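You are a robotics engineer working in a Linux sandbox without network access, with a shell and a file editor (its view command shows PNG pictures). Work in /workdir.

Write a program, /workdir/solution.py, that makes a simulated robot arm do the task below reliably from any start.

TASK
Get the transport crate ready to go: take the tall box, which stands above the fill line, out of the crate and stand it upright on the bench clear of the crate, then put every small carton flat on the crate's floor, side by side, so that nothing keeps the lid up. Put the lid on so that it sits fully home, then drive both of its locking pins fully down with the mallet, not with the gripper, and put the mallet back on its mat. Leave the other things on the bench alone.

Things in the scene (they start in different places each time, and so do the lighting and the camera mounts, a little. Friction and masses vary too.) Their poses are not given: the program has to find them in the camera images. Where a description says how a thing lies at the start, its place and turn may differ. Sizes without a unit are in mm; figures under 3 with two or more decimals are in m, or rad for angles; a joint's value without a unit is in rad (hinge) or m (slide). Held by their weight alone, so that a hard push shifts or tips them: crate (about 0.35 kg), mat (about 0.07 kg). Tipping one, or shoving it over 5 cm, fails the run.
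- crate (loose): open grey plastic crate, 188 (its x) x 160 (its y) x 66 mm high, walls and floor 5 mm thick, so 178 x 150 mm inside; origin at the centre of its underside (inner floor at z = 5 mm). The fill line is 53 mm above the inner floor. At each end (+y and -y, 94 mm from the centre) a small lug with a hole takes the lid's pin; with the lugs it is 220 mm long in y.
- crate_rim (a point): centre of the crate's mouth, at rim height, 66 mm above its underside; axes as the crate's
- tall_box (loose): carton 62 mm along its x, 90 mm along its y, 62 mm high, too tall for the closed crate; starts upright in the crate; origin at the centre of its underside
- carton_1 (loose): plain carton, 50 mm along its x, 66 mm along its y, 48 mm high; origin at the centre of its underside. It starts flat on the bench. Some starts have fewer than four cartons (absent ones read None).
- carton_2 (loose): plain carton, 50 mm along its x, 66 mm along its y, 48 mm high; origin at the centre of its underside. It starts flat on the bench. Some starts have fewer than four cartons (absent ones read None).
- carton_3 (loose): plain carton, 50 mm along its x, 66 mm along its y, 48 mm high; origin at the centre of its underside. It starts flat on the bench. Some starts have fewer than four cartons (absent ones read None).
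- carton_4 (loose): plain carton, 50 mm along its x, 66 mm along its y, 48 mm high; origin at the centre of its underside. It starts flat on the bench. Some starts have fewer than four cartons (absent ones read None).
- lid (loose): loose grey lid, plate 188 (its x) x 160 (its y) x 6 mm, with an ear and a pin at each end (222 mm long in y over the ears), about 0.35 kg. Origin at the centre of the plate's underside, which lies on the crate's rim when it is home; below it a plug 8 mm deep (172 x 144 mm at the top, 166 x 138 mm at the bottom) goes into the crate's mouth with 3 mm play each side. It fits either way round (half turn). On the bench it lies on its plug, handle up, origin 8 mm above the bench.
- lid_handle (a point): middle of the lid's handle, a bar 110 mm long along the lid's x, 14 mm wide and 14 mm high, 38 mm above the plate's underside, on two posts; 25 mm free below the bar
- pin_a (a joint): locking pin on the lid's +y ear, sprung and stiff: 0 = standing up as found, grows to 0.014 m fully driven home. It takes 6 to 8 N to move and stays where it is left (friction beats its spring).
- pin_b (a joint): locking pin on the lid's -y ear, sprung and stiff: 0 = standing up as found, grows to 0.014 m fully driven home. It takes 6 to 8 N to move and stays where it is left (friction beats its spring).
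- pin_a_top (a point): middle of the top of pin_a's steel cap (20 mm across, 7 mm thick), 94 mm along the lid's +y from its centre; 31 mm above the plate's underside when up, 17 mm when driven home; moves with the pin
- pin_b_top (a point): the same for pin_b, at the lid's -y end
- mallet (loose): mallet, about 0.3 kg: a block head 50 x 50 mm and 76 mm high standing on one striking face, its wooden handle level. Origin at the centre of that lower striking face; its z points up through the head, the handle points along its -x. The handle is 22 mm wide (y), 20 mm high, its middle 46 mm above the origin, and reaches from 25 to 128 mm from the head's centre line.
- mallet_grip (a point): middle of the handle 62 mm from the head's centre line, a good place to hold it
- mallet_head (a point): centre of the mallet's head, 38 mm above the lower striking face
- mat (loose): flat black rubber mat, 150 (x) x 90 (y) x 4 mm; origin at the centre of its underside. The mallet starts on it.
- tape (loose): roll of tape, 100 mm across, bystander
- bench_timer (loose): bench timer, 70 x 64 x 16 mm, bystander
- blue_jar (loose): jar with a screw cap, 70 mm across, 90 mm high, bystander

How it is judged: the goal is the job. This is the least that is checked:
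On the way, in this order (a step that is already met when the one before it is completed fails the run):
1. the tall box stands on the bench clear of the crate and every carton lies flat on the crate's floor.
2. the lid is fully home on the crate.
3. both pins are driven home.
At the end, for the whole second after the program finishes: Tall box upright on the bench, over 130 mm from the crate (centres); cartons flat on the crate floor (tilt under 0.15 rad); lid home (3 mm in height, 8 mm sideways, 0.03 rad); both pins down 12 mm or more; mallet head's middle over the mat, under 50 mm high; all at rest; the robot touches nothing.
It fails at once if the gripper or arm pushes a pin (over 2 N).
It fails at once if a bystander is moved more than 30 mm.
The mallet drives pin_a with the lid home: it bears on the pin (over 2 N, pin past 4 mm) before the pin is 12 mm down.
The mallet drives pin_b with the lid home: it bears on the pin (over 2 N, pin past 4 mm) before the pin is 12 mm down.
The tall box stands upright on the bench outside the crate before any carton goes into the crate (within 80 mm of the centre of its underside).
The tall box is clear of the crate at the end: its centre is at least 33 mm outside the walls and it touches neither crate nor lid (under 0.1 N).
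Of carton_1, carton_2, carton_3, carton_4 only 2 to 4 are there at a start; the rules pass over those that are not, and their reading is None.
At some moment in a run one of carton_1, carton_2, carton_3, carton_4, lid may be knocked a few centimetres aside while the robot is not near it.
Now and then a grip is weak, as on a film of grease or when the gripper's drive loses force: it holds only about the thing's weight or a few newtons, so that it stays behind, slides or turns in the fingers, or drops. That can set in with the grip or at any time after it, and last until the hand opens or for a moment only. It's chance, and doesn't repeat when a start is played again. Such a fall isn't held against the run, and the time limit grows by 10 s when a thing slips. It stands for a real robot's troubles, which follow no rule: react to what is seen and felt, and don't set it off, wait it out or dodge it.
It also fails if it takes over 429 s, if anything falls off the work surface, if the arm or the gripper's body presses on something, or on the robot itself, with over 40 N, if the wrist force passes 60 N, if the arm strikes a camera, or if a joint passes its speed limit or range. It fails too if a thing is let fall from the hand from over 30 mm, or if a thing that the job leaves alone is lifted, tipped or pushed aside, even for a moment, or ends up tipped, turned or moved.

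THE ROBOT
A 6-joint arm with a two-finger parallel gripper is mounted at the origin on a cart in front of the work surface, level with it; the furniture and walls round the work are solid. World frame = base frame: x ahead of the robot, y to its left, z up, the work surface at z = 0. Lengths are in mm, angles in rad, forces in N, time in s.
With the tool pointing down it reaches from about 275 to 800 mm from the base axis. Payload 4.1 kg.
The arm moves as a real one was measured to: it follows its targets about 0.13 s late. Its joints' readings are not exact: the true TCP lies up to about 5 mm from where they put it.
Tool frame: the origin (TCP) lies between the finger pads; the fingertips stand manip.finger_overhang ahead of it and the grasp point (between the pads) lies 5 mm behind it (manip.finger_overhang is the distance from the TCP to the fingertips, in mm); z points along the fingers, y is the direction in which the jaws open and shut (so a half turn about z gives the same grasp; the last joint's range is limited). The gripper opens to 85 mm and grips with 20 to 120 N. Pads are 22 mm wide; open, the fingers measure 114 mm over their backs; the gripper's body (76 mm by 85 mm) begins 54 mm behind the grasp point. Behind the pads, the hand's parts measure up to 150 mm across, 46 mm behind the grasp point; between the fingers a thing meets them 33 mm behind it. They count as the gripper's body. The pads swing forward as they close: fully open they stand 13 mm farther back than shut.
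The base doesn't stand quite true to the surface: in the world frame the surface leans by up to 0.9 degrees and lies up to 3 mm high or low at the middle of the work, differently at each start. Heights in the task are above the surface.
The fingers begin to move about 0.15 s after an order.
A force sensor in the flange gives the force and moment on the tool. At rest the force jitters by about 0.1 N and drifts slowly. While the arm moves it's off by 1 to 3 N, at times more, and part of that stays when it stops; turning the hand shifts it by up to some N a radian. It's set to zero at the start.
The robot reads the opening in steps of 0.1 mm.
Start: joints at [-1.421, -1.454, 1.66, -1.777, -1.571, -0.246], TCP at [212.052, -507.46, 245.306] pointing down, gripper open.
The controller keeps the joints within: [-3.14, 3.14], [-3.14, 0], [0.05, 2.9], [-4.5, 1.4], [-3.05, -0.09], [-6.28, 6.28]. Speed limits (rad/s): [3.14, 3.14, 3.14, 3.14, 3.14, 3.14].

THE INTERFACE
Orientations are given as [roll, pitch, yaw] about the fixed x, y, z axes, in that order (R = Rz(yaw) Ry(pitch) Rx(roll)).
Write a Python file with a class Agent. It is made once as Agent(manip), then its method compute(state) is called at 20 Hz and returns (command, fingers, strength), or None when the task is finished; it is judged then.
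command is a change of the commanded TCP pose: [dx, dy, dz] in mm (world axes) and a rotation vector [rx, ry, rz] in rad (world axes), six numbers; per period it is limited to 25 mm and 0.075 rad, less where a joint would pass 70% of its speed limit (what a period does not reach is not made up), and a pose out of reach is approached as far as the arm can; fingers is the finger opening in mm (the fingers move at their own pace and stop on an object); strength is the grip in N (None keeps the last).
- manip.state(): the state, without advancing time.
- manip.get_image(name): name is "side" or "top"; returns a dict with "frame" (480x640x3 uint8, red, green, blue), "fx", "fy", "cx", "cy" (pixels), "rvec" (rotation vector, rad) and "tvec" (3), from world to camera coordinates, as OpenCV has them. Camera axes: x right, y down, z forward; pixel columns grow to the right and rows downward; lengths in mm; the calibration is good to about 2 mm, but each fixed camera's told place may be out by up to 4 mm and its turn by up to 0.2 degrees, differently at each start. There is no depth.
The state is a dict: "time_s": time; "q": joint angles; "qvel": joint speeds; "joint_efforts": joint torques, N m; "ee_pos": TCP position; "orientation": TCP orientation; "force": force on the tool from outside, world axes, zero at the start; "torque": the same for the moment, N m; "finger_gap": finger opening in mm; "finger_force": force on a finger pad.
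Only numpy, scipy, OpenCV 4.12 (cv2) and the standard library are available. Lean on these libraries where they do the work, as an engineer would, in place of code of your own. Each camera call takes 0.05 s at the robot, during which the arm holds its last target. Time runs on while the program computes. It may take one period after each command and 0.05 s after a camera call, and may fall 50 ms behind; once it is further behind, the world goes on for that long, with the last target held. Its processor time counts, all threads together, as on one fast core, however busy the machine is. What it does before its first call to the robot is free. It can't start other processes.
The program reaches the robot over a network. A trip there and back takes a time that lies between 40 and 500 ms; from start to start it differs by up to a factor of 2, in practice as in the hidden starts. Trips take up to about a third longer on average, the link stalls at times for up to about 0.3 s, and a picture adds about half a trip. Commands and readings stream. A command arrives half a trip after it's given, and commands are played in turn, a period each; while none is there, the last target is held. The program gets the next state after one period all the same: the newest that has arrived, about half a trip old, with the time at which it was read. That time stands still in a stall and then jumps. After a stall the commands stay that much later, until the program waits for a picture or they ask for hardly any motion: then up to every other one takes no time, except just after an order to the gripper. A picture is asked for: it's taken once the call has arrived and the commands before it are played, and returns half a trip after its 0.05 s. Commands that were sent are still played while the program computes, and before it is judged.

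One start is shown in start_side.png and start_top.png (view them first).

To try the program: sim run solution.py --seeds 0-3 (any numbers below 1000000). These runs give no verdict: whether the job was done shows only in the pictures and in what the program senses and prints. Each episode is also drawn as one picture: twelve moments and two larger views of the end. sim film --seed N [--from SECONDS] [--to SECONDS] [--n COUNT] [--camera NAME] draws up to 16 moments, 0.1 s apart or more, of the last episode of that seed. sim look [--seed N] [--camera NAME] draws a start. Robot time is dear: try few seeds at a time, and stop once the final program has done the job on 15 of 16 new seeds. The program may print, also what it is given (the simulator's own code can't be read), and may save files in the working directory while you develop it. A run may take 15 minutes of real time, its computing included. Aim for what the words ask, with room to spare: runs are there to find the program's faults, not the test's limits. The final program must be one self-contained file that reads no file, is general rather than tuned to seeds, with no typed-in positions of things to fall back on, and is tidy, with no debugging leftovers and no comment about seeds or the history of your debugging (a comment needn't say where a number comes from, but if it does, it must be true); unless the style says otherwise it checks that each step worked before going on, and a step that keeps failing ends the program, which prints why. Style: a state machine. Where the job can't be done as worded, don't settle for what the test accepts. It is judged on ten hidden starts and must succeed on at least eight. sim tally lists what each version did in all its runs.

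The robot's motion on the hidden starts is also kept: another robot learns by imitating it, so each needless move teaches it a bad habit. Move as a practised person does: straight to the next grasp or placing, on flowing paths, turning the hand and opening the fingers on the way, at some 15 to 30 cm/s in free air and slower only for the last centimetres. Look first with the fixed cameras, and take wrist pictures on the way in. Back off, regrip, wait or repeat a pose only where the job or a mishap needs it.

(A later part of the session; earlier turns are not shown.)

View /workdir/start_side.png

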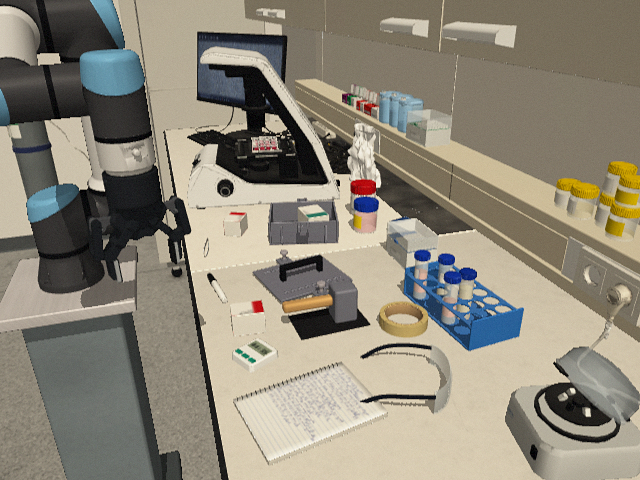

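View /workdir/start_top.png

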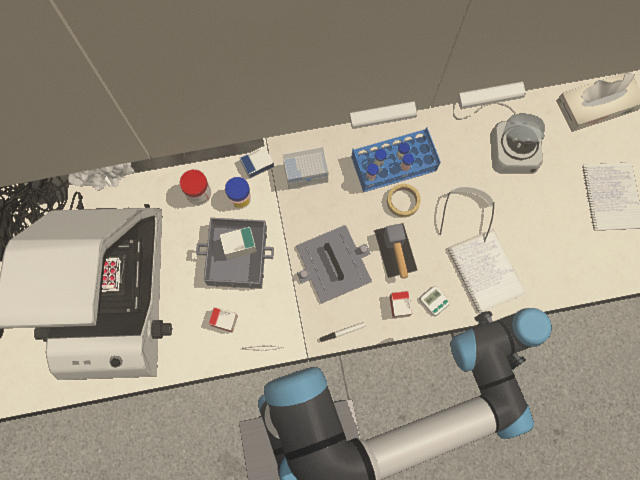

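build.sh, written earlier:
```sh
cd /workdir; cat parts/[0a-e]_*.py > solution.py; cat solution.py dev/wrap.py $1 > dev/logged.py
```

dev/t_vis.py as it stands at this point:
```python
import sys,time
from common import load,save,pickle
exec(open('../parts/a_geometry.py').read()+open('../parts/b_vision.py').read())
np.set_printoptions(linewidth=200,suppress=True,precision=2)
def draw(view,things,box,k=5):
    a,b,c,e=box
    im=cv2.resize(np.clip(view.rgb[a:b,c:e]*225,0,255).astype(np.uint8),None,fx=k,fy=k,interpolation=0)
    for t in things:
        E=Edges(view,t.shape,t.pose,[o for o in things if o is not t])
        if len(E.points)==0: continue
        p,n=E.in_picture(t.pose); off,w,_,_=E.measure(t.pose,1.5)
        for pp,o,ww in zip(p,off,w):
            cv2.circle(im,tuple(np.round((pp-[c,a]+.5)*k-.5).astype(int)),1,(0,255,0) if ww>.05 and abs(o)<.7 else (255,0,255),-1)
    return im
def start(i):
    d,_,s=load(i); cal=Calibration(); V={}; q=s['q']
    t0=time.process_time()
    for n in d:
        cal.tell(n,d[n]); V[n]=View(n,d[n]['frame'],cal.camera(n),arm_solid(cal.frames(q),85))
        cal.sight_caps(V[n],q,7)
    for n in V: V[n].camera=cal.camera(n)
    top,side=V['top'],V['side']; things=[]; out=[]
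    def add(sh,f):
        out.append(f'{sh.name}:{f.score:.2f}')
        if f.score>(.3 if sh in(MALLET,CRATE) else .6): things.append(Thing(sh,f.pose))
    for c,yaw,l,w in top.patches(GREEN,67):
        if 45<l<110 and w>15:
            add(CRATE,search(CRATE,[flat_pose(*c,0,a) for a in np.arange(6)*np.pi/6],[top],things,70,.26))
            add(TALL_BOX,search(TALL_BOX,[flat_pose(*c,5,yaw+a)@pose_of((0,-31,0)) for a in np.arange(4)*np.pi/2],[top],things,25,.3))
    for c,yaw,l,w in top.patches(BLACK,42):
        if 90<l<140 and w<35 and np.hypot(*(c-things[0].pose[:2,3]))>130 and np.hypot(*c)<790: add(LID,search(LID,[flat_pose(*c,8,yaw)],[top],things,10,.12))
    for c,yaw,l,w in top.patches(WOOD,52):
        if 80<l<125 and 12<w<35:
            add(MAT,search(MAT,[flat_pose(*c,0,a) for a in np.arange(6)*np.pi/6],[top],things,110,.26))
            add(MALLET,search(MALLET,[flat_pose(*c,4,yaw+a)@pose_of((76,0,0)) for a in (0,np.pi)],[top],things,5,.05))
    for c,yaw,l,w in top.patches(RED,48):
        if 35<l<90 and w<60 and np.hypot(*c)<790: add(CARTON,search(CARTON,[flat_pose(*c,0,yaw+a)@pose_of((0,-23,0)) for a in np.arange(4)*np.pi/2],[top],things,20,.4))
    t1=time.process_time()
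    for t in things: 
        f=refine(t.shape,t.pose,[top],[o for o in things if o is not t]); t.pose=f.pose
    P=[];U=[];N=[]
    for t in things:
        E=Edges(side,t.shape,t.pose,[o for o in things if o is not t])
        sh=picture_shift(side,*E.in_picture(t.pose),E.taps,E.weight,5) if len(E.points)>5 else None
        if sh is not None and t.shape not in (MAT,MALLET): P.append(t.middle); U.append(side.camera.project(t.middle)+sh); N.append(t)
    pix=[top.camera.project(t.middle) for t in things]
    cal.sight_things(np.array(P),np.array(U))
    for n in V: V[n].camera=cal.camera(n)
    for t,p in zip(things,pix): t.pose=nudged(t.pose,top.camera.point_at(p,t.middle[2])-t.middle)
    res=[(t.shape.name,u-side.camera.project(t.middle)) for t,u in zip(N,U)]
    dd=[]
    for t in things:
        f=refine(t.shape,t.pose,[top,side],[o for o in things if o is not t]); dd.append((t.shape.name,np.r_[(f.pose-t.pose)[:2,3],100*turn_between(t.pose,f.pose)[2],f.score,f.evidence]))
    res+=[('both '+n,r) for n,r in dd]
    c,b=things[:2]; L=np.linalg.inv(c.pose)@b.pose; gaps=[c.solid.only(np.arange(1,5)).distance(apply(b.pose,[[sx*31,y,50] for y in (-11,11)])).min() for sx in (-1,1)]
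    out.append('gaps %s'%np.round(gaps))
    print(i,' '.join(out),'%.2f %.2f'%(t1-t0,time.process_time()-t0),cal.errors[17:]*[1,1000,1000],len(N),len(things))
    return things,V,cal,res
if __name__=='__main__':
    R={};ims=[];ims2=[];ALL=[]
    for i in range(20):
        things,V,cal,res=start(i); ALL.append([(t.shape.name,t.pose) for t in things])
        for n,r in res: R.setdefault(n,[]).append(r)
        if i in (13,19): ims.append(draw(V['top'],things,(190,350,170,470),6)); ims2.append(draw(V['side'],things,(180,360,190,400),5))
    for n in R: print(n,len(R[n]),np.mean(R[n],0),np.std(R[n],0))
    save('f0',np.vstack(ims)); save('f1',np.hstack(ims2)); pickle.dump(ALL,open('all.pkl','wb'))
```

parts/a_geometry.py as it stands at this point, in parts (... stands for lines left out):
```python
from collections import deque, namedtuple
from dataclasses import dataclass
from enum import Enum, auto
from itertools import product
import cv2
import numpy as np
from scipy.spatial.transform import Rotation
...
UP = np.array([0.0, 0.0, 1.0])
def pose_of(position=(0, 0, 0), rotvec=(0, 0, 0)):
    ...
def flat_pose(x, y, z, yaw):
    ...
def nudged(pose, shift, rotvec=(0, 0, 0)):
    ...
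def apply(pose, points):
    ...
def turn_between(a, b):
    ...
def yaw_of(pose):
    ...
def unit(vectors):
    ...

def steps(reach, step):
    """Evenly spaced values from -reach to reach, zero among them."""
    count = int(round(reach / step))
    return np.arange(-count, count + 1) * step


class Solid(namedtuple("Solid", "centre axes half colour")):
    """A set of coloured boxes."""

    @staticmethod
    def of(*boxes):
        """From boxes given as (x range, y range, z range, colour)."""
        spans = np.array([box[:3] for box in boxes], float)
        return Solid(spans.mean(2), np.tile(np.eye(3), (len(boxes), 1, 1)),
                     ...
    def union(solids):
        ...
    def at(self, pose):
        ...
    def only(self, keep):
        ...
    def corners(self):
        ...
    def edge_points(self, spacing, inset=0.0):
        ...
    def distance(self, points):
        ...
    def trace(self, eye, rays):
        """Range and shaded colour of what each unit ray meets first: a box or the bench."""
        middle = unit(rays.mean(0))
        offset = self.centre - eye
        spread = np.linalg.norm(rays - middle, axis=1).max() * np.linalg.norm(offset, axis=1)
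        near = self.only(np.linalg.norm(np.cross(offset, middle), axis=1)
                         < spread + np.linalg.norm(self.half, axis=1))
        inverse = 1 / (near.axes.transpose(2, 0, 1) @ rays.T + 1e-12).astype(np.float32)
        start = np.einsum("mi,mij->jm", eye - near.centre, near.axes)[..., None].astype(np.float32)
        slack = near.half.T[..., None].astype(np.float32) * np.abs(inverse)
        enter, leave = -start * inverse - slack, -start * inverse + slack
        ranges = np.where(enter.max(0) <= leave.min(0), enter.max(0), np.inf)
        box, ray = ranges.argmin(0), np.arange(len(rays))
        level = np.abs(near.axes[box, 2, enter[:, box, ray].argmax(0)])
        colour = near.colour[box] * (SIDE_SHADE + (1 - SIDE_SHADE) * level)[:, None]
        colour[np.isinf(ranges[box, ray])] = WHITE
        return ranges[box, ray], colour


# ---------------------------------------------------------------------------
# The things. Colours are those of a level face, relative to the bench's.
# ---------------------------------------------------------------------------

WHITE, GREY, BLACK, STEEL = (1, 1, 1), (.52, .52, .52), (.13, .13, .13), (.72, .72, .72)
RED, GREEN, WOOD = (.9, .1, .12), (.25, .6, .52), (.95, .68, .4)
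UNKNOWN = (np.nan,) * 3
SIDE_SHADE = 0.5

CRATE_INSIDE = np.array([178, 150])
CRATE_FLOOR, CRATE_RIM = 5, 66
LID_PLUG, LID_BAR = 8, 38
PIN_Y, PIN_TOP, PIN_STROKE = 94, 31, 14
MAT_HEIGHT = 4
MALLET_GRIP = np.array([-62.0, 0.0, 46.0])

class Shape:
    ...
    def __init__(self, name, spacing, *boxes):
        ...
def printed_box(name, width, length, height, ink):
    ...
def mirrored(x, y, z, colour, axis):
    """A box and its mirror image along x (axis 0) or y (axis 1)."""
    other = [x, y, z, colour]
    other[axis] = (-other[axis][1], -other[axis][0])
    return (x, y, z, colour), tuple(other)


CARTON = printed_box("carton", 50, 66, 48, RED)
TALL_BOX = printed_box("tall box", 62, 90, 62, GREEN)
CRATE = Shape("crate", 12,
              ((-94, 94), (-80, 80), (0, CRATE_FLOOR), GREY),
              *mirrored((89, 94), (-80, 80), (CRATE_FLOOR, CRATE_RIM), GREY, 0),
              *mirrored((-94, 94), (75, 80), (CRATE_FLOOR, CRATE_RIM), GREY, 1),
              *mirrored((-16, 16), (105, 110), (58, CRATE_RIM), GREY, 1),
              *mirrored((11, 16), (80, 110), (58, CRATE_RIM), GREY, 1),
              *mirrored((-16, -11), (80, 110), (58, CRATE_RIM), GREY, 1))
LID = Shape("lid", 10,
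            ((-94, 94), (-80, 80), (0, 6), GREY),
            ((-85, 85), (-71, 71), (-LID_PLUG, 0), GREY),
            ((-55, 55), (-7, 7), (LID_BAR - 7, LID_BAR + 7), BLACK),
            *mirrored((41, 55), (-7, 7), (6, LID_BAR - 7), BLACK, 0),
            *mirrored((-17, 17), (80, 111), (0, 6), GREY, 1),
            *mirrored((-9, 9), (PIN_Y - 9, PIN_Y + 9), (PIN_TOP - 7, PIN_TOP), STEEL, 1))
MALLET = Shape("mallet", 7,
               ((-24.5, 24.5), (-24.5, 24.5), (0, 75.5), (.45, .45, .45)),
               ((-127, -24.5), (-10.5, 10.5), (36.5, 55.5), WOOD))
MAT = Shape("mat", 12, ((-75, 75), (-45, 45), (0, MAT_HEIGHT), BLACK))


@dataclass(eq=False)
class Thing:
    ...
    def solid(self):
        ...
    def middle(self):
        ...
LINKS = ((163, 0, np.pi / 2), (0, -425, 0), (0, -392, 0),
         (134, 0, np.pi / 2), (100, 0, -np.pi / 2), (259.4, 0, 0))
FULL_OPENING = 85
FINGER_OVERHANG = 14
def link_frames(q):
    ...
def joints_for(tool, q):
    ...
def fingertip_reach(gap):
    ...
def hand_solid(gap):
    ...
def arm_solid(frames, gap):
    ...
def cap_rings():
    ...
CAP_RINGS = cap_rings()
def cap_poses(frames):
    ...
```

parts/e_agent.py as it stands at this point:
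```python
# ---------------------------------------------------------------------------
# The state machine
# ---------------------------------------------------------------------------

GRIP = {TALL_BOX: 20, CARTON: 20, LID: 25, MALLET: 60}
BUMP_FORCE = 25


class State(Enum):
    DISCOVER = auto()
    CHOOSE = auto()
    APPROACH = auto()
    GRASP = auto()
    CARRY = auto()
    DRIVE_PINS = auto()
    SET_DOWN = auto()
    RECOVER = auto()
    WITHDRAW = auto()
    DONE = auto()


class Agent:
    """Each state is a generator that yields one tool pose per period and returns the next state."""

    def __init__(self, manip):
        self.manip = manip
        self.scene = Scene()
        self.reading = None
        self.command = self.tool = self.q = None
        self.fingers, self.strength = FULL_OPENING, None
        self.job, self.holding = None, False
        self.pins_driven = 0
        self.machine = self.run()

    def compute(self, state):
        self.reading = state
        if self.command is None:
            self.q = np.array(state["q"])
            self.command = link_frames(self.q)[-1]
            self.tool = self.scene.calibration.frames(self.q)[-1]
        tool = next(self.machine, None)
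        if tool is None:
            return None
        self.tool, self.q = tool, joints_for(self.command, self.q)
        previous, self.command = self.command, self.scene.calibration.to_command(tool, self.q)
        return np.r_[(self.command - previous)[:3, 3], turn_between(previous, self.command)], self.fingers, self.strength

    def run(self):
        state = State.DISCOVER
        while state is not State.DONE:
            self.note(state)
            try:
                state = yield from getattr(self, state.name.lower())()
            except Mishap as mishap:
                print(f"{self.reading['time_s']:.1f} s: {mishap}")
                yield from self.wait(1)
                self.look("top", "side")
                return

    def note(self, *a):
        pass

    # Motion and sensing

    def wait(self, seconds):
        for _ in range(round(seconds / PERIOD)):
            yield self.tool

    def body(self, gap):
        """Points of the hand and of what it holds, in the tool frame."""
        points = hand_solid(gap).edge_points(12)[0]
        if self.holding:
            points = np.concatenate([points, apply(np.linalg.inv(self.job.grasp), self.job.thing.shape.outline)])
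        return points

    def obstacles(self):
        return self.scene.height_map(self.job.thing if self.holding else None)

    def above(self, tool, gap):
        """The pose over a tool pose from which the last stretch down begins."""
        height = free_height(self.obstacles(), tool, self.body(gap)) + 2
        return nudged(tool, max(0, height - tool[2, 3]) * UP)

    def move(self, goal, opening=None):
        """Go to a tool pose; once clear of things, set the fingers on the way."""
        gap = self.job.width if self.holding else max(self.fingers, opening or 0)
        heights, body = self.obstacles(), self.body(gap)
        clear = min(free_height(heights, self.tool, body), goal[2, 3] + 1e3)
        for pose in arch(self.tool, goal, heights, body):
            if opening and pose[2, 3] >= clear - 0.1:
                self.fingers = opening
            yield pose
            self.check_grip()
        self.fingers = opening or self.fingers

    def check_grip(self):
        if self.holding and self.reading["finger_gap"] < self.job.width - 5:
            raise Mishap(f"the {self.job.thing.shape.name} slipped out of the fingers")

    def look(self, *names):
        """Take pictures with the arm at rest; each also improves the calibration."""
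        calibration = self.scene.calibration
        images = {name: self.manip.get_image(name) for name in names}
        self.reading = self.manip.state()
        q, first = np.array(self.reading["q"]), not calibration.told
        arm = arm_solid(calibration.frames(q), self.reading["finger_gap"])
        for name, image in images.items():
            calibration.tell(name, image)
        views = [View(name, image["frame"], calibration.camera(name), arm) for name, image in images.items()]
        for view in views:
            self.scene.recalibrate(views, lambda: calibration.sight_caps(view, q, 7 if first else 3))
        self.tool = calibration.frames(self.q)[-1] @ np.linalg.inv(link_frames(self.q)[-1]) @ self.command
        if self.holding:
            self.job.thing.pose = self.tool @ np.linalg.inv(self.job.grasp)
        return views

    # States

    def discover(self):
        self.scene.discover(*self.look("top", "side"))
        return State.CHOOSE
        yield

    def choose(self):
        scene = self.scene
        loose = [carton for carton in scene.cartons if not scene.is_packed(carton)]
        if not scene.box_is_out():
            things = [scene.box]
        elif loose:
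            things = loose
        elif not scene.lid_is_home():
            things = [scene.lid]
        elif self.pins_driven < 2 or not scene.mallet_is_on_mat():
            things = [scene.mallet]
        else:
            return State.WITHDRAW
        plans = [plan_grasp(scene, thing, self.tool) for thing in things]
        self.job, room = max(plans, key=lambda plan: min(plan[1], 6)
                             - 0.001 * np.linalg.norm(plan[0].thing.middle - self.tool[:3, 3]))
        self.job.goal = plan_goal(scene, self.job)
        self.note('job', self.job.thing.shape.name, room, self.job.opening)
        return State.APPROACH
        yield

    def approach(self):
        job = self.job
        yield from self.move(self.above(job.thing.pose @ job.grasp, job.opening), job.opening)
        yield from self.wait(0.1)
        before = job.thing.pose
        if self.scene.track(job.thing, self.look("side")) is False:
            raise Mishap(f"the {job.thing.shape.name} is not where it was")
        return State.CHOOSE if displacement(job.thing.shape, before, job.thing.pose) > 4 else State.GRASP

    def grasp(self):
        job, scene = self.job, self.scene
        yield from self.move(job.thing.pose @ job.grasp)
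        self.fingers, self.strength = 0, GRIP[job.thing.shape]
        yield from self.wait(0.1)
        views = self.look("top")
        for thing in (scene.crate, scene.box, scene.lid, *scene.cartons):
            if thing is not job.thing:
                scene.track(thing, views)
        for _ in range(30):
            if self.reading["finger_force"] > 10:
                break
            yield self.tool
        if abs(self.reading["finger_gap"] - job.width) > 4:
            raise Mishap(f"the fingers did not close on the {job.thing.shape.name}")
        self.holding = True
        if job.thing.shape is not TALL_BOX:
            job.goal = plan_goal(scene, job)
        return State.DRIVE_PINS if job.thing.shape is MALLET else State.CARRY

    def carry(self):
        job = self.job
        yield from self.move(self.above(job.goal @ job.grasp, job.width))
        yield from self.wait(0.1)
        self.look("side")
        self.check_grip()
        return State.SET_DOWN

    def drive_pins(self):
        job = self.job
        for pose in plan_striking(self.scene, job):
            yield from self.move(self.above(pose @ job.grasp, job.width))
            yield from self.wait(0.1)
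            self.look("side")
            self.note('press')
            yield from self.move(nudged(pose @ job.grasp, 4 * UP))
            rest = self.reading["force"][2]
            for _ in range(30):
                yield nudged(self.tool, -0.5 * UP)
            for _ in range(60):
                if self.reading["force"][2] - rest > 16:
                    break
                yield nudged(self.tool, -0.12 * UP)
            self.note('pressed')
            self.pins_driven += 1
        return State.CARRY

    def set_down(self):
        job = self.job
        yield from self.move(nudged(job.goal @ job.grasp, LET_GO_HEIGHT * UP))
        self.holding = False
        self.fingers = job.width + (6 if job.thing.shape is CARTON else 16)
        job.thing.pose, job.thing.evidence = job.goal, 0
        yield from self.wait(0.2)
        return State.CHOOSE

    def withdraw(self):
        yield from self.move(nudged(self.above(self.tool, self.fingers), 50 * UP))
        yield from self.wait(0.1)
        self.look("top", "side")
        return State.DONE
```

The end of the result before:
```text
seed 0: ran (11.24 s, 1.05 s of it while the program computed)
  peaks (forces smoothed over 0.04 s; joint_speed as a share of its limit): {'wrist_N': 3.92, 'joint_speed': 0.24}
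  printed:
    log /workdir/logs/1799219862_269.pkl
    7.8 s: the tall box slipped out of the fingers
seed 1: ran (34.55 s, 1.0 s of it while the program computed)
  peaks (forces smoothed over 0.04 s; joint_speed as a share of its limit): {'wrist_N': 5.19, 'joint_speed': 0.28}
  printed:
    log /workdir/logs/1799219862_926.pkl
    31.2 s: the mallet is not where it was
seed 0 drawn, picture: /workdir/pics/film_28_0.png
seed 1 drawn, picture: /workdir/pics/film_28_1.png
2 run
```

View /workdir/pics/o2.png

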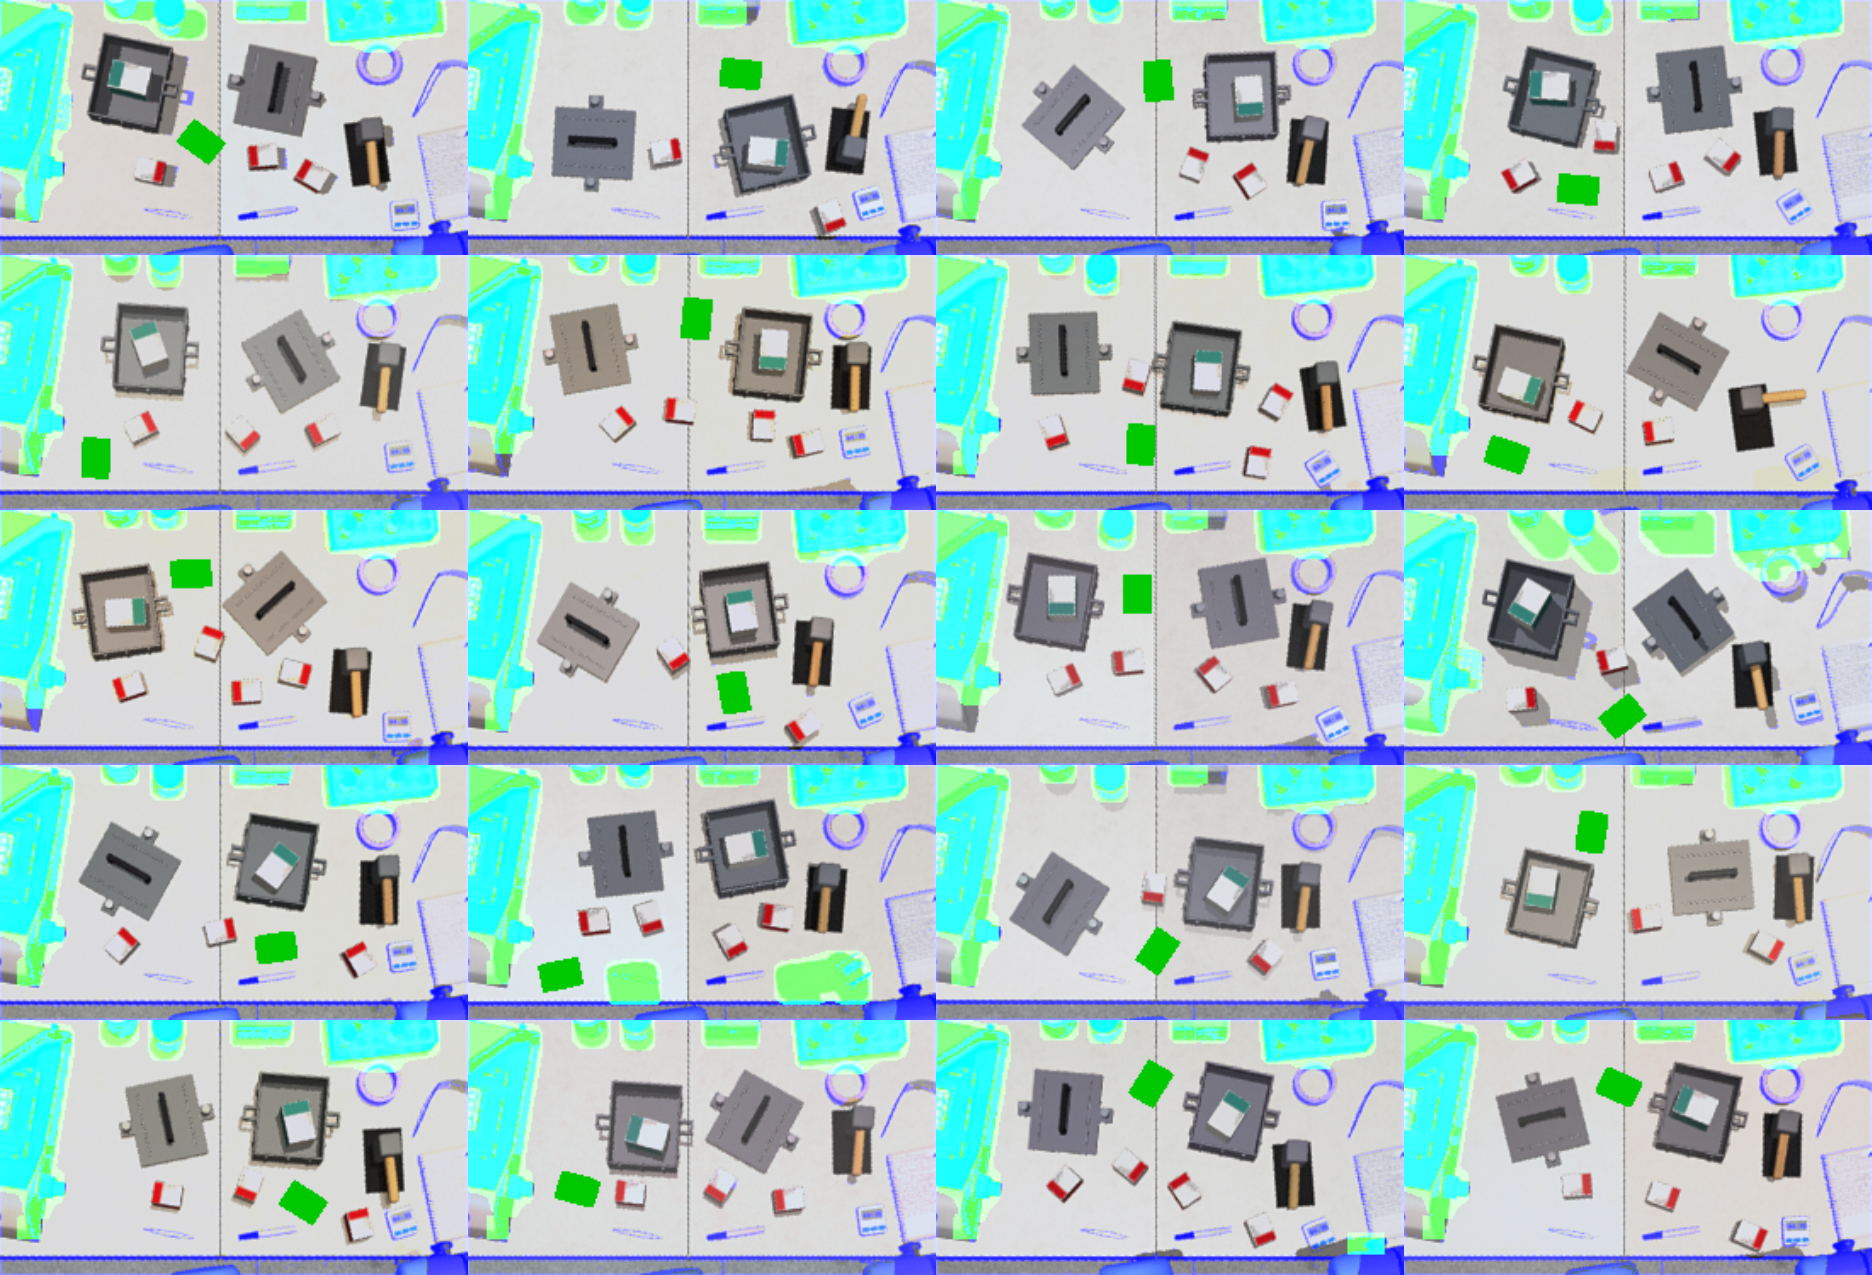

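```bash
cd /workdir/dev; cat > lg.py <<'E'
import sys,pickle,glob,numpy as np
np.set_printoptions(linewidth=220,suppress=True,precision=1)
def read(p):
    p=glob.glob('/workdir/logs/*'+p+'*')[-1] if not p.startswith('/') else p
    f=open(p,'rb'); out=[]
    while True:
        try: out.append(pickle.load(f))
        except Exception: return out
def yaw(p): return np.arctan2(p[1,0],p[0,0])
if __name__=='__main__':
    L=read(sys.argv[1]); a,b=(float(sys.argv[2]),float(sys.argv[3])) if len(sys.argv)>3 else (1e9,0); st=int(sys.argv[4]) if len(sys.argv)>4 else 1; k=0
    for e in L:
        t,kind=e[:2]
        if len(sys.argv)>3 and not a<=t<=b: continue
        if kind=='tick':
            s,tool,cmd,f,cpu=e[2:]; k+=1
            if a<=t<=b and k%st==0: print('   %.2f'%t,'tool',tool[:3,3],'cmdz %.1f'%cmd[2,3],'ee',s['ee_pos'],'F',s['force'],'T',(s['torque']*100).round(),'gap %.1f/%.0f ff %.1f'%(s['finger_gap'],f,s['finger_force']))
            elif cpu>.15: print('   %.2f cpu %.2f'%(t,cpu))
        elif kind=='track': print('%.2f'%t,'   track',e[2],e[3],e[4],e[5][:3,3],'->',(e[6]-e[5])[:3,3],'%.3f'%(yaw(e[6])-yaw(e[5])))
        elif kind in('state','note'): print('%.2f'%t,*e[1:])
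E
python3 lg.py 269 5.5 9; python3 lg.py 926
```

View /workdir/pics/film_28_1.png

```text
5.62    track tall box ['side'] True [617.2 110.6   5. ] -> [0. 0. 0.] 0.000
5.62 state grasp tall box
   5.62 tool [617.9 110.6  81.1] cmdz 88.9 ee [604.3  87.2  94.3] F [ 3.1 -1.1 -0.7] T [  3. -17.  -1.] gap 84.0/84 ff 0.0
   5.73 tool [617.9 110.6  80.6] cmdz 88.4 ee [618.4 109.1  89. ] F [ 3.7 -2.   0.3] T [ -8. -15.   2.] gap 84.0/84 ff 0.0
   5.78 tool [617.8 110.6  79.3] cmdz 87.2 ee [618.4 109.1  89. ] F [ 3.7 -2.   0.3] T [ -7. -12.  -0.] gap 84.0/84 ff 0.0
   5.83 tool [617.8 110.6  77.1] cmdz 84.9 ee [618.4 109.1  89. ] F [ 3.6 -2.  -0.2] T [ -7. -13.   0.] gap 84.0/84 ff 0.0
   5.88 tool [617.7 110.6  74. ] cmdz 81.9 ee [618.4 109.1  89. ] F [ 3.6 -2.2 -0. ] T [ -7. -12.   1.] gap 84.0/84 ff 0.0
   5.92 tool [617.6 110.6  70.3] cmdz 78.1 ee [618.4 109.1  89. ] F [ 3.9 -1.9 -0.2] T [ -7. -12.  -1.] gap 84.0/84 ff 0.0
   5.97 tool [617.5 110.6  66.4] cmdz 74.2 ee [618.4 109.1  89. ] F [ 3.5 -1.9  0. ] T [ -8. -12.   1.] gap 84.0/84 ff 0.0
   6.03 tool [617.4 110.6  62.7] cmdz 70.5 ee [618.4 109.1  89. ] F [ 3.7 -1.9 -0. ] T [ -5. -12.  -0.] gap 84.0/84 ff 0.0
   6.08 tool [617.3 110.6  59.6] cmdz 67.4 ee [618.4 109.1  89. ] F [ 3.7 -1.9 -0.2] T [ -7. -14.  -0.] gap 84.0/84 ff 0.0
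   6.12 tool [617.3 110.6  57.4] cmdz 65.2 ee [618.4 109.1  88.8] F [ 3.6 -1.9  0.1] T [ -7. -12.  -0.] gap 84.0/84 ff 0.0
   6.17 tool [617.2 110.6  56.1] cmdz 63.9 ee [618.5 109.1  88.4] F [ 3.6 -2.   0.6] T [ -6. -13.  -1.] gap 84.0/84 ff 0.0
   6.22 tool [617.2 110.6  55.6] cmdz 63.4 ee [618.5 109.1  87.3] F [ 3.4 -2.4  0.3] T [ -6. -14.   1.] gap 84.0/84 ff 0.0
   6.28 tool [617.2 110.6  55.5] cmdz 63.4 ee [618.4 109.1  85. ] F [ 3.  -1.8  0.4] T [ -6. -15.  -0.] gap 84.0/84 ff 0.0
   6.33 tool [617.2 110.6  55.5] cmdz 63.4 ee [618.4 109.1  82.8] F [ 3.3 -2.2  1.1] T [ -5. -11.   1.] gap 84.0/0 ff 0.0
   6.38 tool [617.2 110.6  55.5] cmdz 63.4 ee [618.3 109.2  79.5] F [ 4.3 -1.7  0. ] T [ -5. -14.  -0.] gap 84.0/0 ff 0.0
6.93    track crate ['top'] True [597.3 105.4   0. ] -> [0. 0. 0.] 0.000
6.93    track lid ['top'] True [ 622.6 -224.1    8. ] -> [0. 0. 0.] 0.000
6.93    track carton ['top'] None [508.  -16.1  -0. ] -> [0. 0. 0.] 0.000
6.93    track carton ['top'] True [ 462.1 -287.3   -0. ] -> [0. 0. 0.] 0.000
6.93    track carton ['top'] True [ 415.8 -156.    -0. ] -> [0. 0. 0.] 0.000
6.93    track carton ['top'] True [418.6 182.3  -0. ] -> [0. 0. 0.] 0.000
   6.93 tool [617.4 110.6  55.5] cmdz 63.4 ee [618.2 109.2  75.3] F [ 3.3 -1.8  0. ] T [ -6. -14.  -1.] gap 84.0/0 ff 0.0
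7.04 state carry tall box
   7.04 tool [617.4 110.6  55.6] cmdz 63.5 ee [618.  109.3  63.6] F [ 4.  -1.2  2.5] T [  0. -12.   1.] gap 61.6/0 ff 23.2
   7.08 tool [617.4 110.6  56.5] cmdz 64.4 ee [618.  109.3  63.6] F [ 4.3 -1.5  2.1] T [ -2. -14.   1.] gap 61.6/0 ff 23.2
   7.12 tool [617.4 110.6  58.8] cmdz 66.7 ee [618.  109.3  63.6] F [ 3.9 -1.8  2.3] T [ -0. -13.   2.] gap 61.6/0 ff 23.2
   7.17 tool [617.4 110.6  63. ] cmdz 70.8 ee [618.  109.3  63.6] F [ 3.8 -1.2  2.1] T [ -0. -11.  -1.] gap 61.6/0 ff 23.2
   7.23 tool [617.3 110.6  69.2] cmdz 77.0 ee [618.  109.3  63.6] F [ 4.  -1.4  2.4] T [ -0. -12.  -0.] gap 61.6/0 ff 23.2
   7.29 tool [616.6 110.4  77.2] cmdz 85.1 ee [618.  109.3  63.6] F [ 3.8 -1.1  2.2] T [ -1. -13.   1.] gap 61.6/0 ff 23.2
   7.33 tool [614.8 109.9  86.7] cmdz 94.6 ee [618.  109.3  63.6] F [ 3.8 -1.3  2.1] T [ -1. -13.   1.] gap 61.6/0 ff 23.2
   7.38 tool [611.5 109.   97. ] cmdz 104.9 ee [618.  109.3  63.6] F [ 4.1 -1.8  2.3] T [ -1. -12.   2.] gap 61.6/0 ff 23.2
   7.44 tool [606.4 107.6 107.3] cmdz 115.1 ee [618.  109.3  63.7] F [ 4.  -1.4  0.5] T [ -2. -25.   0.] gap 61.6/0 ff 23.0
   7.48 tool [599.3 105.6 116.8] cmdz 124.6 ee [617.9 109.3  63.8] F [ 4.  -1.3 -1.5] T [ -7. -18.  -1.] gap 61.6/0 ff 23.9
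   7.54 tool [590.3 103.1 124.9] cmdz 132.6 ee [617.7 109.3  64.7] F [ 4.  -0.7 -2.3] T [ -4. -14.   0.] gap 61.6/0 ff 23.8
   7.58 tool [579.8 100.2 131.1] cmdz 138.8 ee [617.6 109.3  66.4] F [ 4.4 -1.5 -2.9] T [ -6. -13.  -1.] gap 61.7/0 ff 16.8
   7.64 tool [567.9  96.9 135.3] cmdz 142.9 ee [617.5 109.2  70.7] F [ 3.9 -1.6 -2.9] T [ -5. -16.   1.] gap 61.7/0 ff 14.3
   7.68 tool [555.4  93.4 137.6] cmdz 145.1 ee [617.4 109.1  75.2] F [ 3.2 -1.6 -2.3] T [ -4. -18.   0.] gap 61.7/0 ff 12.6
   7.73 tool [542.7  89.9 138.4] cmdz 145.9 ee [616.7 108.9  82.3] F [ 4.  -0.6 -1.8] T [ -2. -20.   0.] gap 61.7/0 ff 7.6
   7.78 tool [542.7  89.9 138.4] cmdz 145.9 ee [615.2 108.3  91. ] F [ 5.  -0.6 -1.4] T [ -2. -21.  -0.] gap 56.7/0 ff 0.0
   7.83 tool [542.7  89.9 138.4] cmdz 145.9 ee [612.4 107.4 100.5] F [ 4.8 -0.8 -0.3] T [ -3. -24.  -1.] gap 49.2/0 ff 0.0
   7.89 tool [542.7  89.9 138.4] cmdz 145.9 ee [606.9 105.8 111.8] F [ 5.6 -0.6  0.4] T [ -1. -25.  -1.] gap 40.2/0 ff 0.0
   7.93 tool [542.7  89.9 138.4] cmdz 145.9 ee [601.7 104.3 119.7] F [4.8 0.3 0.8] T [ -3. -26.  -1.] gap 33.7/0 ff 0.0
   7.99 tool [542.7  89.9 138.4] cmdz 145.9 ee [592.2 101.5 129.3] F [ 3.5 -2.2  0.2] T [ -3. -24.  -1.] gap 24.4/0 ff 0.0
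   8.03 tool [542.7  89.9 138.4] cmdz 145.9 ee [584.1  99.2 134.8] F [ 4.6 -2.1  0.1] T [ -3. -24.   0.] gap 17.7/0 ff 0.0
   8.08 tool [542.7  89.9 138.4] cmdz 145.9 ee [573.1  96.1 139.8] F [ 4.7 -0.8  0.9] T [ -5. -19.   0.] gap 9.6/0 ff 0.0
   8.14 tool [542.7  89.9 138.4] cmdz 145.9 ee [559.6  92.3 143.5] F [ 1.3 -2.7  0.9] T [-14.  11.   1.] gap 1.0/0 ff 0.0
   8.19 tool [542.7  89.9 138.4] cmdz 145.9 ee [551.1  90.1 145. ] F [ 1.9 -1.5  0.7] T [-14.  14.   1.] gap 0.0/0 ff 0.0
   8.24 tool [542.7  89.9 138.4] cmdz 145.9 ee [546.7  88.9 145.7] F [ 2.8 -1.9  0.5] T [-11.   1.   0.] gap 0.0/0 ff 0.0
   8.28 tool [542.7  89.9 138.4] cmdz 145.9 ee [544.9  88.4 146. ] F [ 3.5 -1.7 -0.2] T [-8. -6. -1.] gap 0.0/0 ff 0.0
   8.33 tool [542.7  89.9 138.4] cmdz 145.9 ee [544.   88.1 146.1] F [ 4.  -2.5  0.3] T [ -9. -12.  -1.] gap 0.0/0 ff 0.0
   8.38 tool [542.7  89.9 138.4] cmdz 145.9 ee [543.4  88.  146.1] F [ 3.7 -1.6  0.1] T [ -6. -13.  -0.] gap 0.0/0 ff 0.0
   8.44 tool [542.7  89.9 138.4] cmdz 145.9 ee [543.2  88.  146. ] F [ 3.6 -1.6  0. ] T [ -6. -14.  -1.] gap 0.0/0 ff 0.0
   8.48 tool [542.7  89.9 138.4] cmdz 145.9 ee [543.1  87.9 146. ] F [ 4.  -1.7  0.1] T [ -7. -14.   1.] gap 0.0/0 ff 0.0
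   8.53 tool [542.7  89.9 138.4] cmdz 145.9 ee [543.1  87.9 145.9] F [ 4.  -1.5  0.1] T [ -6. -14.  -0.] gap 0.0/0 ff 0.0
   8.59 tool [542.7  89.9 138.4] cmdz 145.9 ee [543.   87.9 145.9] F [ 4.  -1.6  0. ] T [ -6. -14.   1.] gap 0.0/0 ff 0.0
   8.63 tool [542.7  89.9 138.4] cmdz 145.9 ee [543.   87.9 145.9] F [ 4.1 -1.7 -0.3] T [ -6. -13.  -0.] gap 0.0/0 ff 0.0
   8.69 tool [542.7  89.9 138.4] cmdz 145.9 ee [543.   87.9 145.9] F [ 3.9 -1.5  0.1] T [ -5. -15.  -0.] gap 0.0/0 ff 0.0
   8.73 tool [542.7  89.9 138.4] cmdz 145.9 ee [543.   87.9 145.9] F [ 4.3 -1.6  0.1] T [ -6. -14.  -1.] gap 0.0/0 ff 0.0
0.00 state discover None
0.72 state choose None
0.72 note job tall box 10.527969539982562 84
0.72 state approach tall box
   0.72 cpu 1.66
3.78    track tall box ['side'] True [ 468.3 -240.     5. ] -> [0. 0. 0.] 0.000
3.78 state grasp tall box
   3.78 cpu 0.33
5.05    track crate ['top'] True [ 489.9 -240.5    0. ] -> [0. 0. 0.] 0.000
5.05    track lid ['top'] True [497.6 159.9   8. ] -> [0. 0. 0.] 0.000
5.05    track carton ['top'] True [472.9  -8.5  -0. ] -> [0. 0. 0.] 0.000
5.05    track carton ['top'] True [ 325.1 -387.4   -0. ] -> [0. 0. 0.] 0.000
   5.05 cpu 0.55
5.15 state carry tall box
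7.27 state set_down tall box
7.92 state choose tall box
7.92 note job carton 11 72
7.92 state approach carton
10.14    track carton ['side'] True [472.8  -8.9  -0. ] -> [0. 0. 0.] 0.000
10.14 state grasp carton
   10.14 cpu 0.22
11.47    track crate ['top'] True [ 489.7 -240.8    0. ] -> [0. 0. 0.] 0.000
11.47    track tall box ['top'] True [ 664.  -184.3   -0. ] -> [-1.6  0.1  0. ] 0.003
11.47    track lid ['top'] True [497.4 159.7   8. ] -> [0. 0. 0.] 0.000
11.47    track carton ['top'] True [ 324.9 -387.8   -0. ] -> [0. 0. 0.] 0.000
11.52 state carry carton
13.69 state set_down carton
14.34 state choose carton
14.34 note job carton 11 72
14.34 state approach carton
16.81    track carton ['side'] True [ 324.8 -387.8   -0. ] -> [0. 0. 0.] 0.000
16.81 state grasp carton
18.04    track crate ['top'] True [ 489.8 -240.8    0. ] -> [0. 0. 0.] 0.000
18.04    track tall box ['top'] True [ 662.4 -184.    -0. ] -> [0. 0. 0.] 0.000
18.04    track lid ['top'] True [497.5 159.8   8. ] -> [0. 0. 0.] 0.000
18.04    track carton ['top'] True [ 524.  -233.1    5. ] -> [-1.4 -0.1  0. ] -0.016
18.10 state carry carton
20.52 state set_down carton
21.42 state choose carton
21.42 note job lid 11 36
21.42 state approach lid
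24.23    track lid ['side'] True [497.4 159.9   8. ] -> [0. 0. 0.] 0.000
24.23 state grasp lid
   24.23 cpu 0.20
25.66    track crate ['top'] True [ 489.9 -240.7    0. ] -> [0. 0. 0.] 0.000
25.66    track tall box ['top'] True [ 662.5 -184.    -0. ] -> [0. 0. 0.] 0.000
25.66    track carton ['top'] True [ 522.6 -233.2    5. ] -> [0. 0. 0.] 0.000
25.66    track carton ['top'] True [ 455.8 -248.4    5. ] -> [-1.2  1.   0. ] -0.011
25.70 state carry lid
28.39 state set_down lid
29.14 state choose lid
29.14 note job mallet 11 44
29.14 state approach mallet
31.22    track mallet ['side'] False [ 475.2 -434.1    4. ] -> [0. 0. 0.] 0.000
   31.22 cpu 0.18
```

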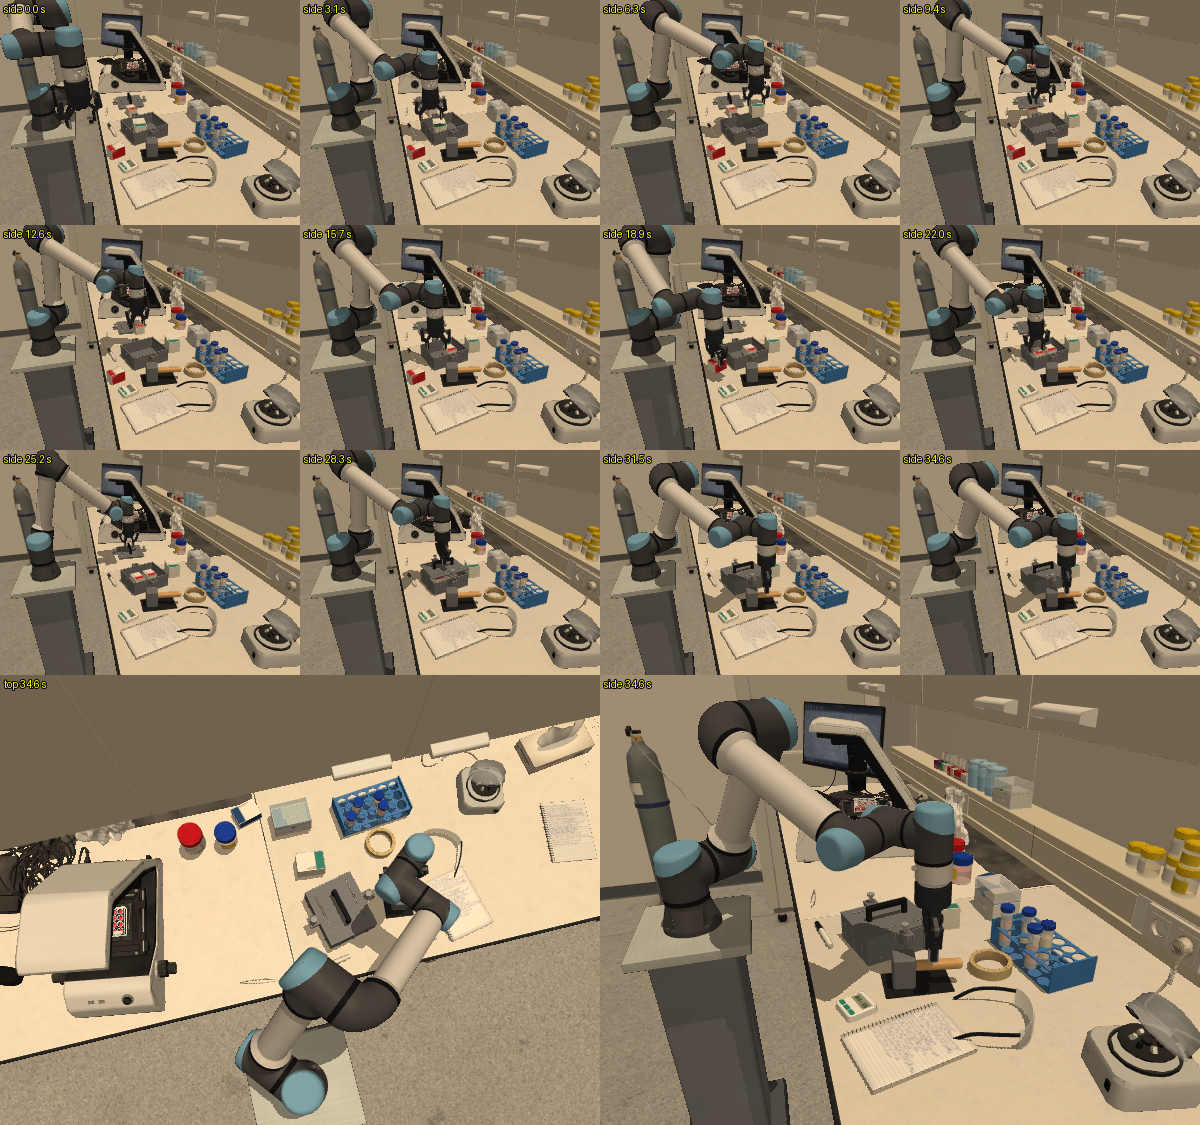

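```bash
cd /workdir/parts; python3 - <<'E'
s=open('a_geometry.py').read()
s=s.replace('''class Solid(namedtuple("Solid", "centre axes half colour")):
    """A set of coloured boxes."""''','''class Solid(namedtuple("Solid", "centre axes half colour")):
    """A set of boxes. A colour is red, green, blue and the shading of an upright face."""''')
s=s.replace("""        colour = near.colour[box] * (SIDE_SHADE + (1 - SIDE_SHADE) * level)[:, None]
        colour[np.isinf(ranges[box, ray])] = WHITE
""","""        colour = near.colour[box, :3] * (level + (1 - level) * near.colour[box, 3])[:, None]
        colour[np.isinf(ranges[box, ray])] = WHITE[:3]
""")
s=s[:s.index("WHITE, GREY, BLACK")]+'''WHITE, GREY, BLACK = (1, 1, 1, .5), (.52, .52, .52, .5), (.13, .13, .13, .5)
RED, GREEN, STEEL = (.9, .1, .12, .5), (.25, .6, .52, .5), (.72, .72, .72, .5)
WOOD, RUBBER = (.8, .55, .3, .9), (.38, .38, .38, .8)  # the mallet is rounded: no sharp shading
UNKNOWN = (np.nan,) * 4

'''+s[s.index("CRATE_INSIDE ="):]
s=s.replace("""               ((-24.5, 24.5), (-24.5, 24.5), (0, 75.5), (.45, .45, .45)),
               ((-127, -24.5), (-10.5, 10.5), (36.5, 55.5), WOOD))""","""               ((-24, 24), (-24, 24), (1, 75), RUBBER),
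               ((-127, -24), (-9.7, 9.7), (38, 54), WOOD))""")
open('a_geometry.py','w').write(s)
s=open('e_agent.py').read()
s=s.replace('if self.scene.track(job.thing, self.look("side")) is False:','if self.scene.track(job.thing, self.look("side")) is False and job.thing.shape is not MALLET:')
open('e_agent.py','w').write(s)
E
cd ..; cat > dev/x_push.py <<'E'
_A2=Agent
class Agent(_A2):
    def set_down(self):
        job=self.job
        yield from self.move(nudged(job.goal @ job.grasp, LET_GO_HEIGHT * UP))
        yield from self.wait(.5)
        for _ in range(80): yield nudged(self.tool,-0.075*UP)
        for _ in range(6): yield nudged(self.tool,-1*UP)
        yield from self.wait(1)
        return State.DONE
E
sh build.sh dev/x_push.py; sim run dev/logged.py --seeds 2-4; sh build.sh;  sim run dev/logged.py --seeds 0-1
cd dev; python3 - <<'E'
from lg import *
L=read('926'); 
for i,e in enumerate(L):
    if e[1]=='img':
        nx=next((x for x in L[i:] if x[1]=='tick'),None)
        print(e[2],e[4]['time_s'],e[4]['ee_pos'],[x for x in L[:i] if x[1]=='tick' or x is L[0]][-1][4][:3,3] if i>5 else '')
E
```

```text
seed 2: stopped at 15.07 s: the force at the wrist passed 60 N (15.07 s, 1.0 s of it while the program computed)
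  peaks (forces smoothed over 0.04 s; joint_speed as a share of its limit): {'wrist_N': 60.32, 'joint_speed': 0.26}
  printed:
    log /workdir/logs/1799220051_876.pkl
seed 3: ran (16.48 s, 1.0 s of it while the program computed)
  peaks (forces smoothed over 0.04 s; joint_speed as a share of its limit): {'wrist_N': 59.19, 'joint_speed': 0.16}
  printed:
    log /workdir/logs/1799220051_356.pkl
seed 4: stopped at 15.35 s: the force at the wrist passed 60 N (15.35 s, 1.08 s of it while the program computed)
  peaks (forces smoothed over 0.04 s; joint_speed as a share of its limit): {'wrist_N': 60.27, 'joint_speed': 0.3}
  printed:
    log /workdir/logs/1799220051_114.pkl
seed 2 drawn, picture: /workdir/pics/film_31_2.png
seed 3 drawn, picture: /workdir/pics/film_31_3.png
seed 4 drawn, picture: /workdir/pics/film_31_4.png
3 run
seed 0: ran (40.78 s, 0.66 s of it while the program computed)
  peaks (forces smoothed over 0.04 s; joint_speed as a share of its limit): {'wrist_N': 5.47, 'joint_speed': 0.33}
  printed:
    log /workdir/logs/1799220171_744.pkl
    37.3 s: the carton slipped out of the fingers
seed 1: ran (51.71 s, 1.47 s of it while the program computed)
  peaks (forces smoothed over 0.04 s; joint_speed as a share of its limit): {'wrist_N': 18.36, 'joint_speed': 0.28}
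  printed:
    log /workdir/logs/1799220171_683.pkl
seed 0 drawn, picture: /workdir/pics/film_33_0.png
seed 1 drawn, picture: /workdir/pics/film_33_1.png
2 run
top 0.3083 [ 212.  -507.5  245.3] 
side 0.725 [ 212.1 -507.5  245.3] 
side 3.7833 [ 468.6 -240.5   85.8] [ 468.6 -240.5   85.8]
top 5.05 [ 468.7 -240.7   59.3] [ 468.7 -240.7   59.3]
side 7.2667 [ 664.4 -184.5   66.8] [ 664.5 -184.6   67. ]
side 10.1417 [473.7  -8.9  70.5] [473.6  -8.9  70.5]
top 11.4667 [473.2  -9.1  41.5] [473.2  -9.1  41.5]
side 13.6917 [ 524.1 -233.1   61.4] [ 524.2 -233.2   61.4]
side 16.8083 [ 325.2 -387.6   73.1] [ 325.2 -387.6   73.1]
top 18.0417 [ 324.8 -387.8   44.3] [ 324.9 -387.8   44.3]
side 20.5167 [ 455.9 -248.2   81.5] [ 455.9 -248.2   81.6]
side 24.2333 [497.9 159.7  81.6] [497.9 159.7  81.6]
top 25.6583 [497.8 159.6  43. ] [497.8 159.6  43. ]
side 28.3917 [ 490.2 -240.1  124.3] [ 490.4 -240.3  124.6]
side 31.2167 [ 536.3 -445.4   90. ] [ 536.4 -445.4   90.1]
top 32.7083 [ 536.4 -445.4   90.1] [ 536.4 -445.4   90.1]
side 33.1333 [ 536.4 -445.4   90.1] [ 536.4 -445.4   90.1]
```

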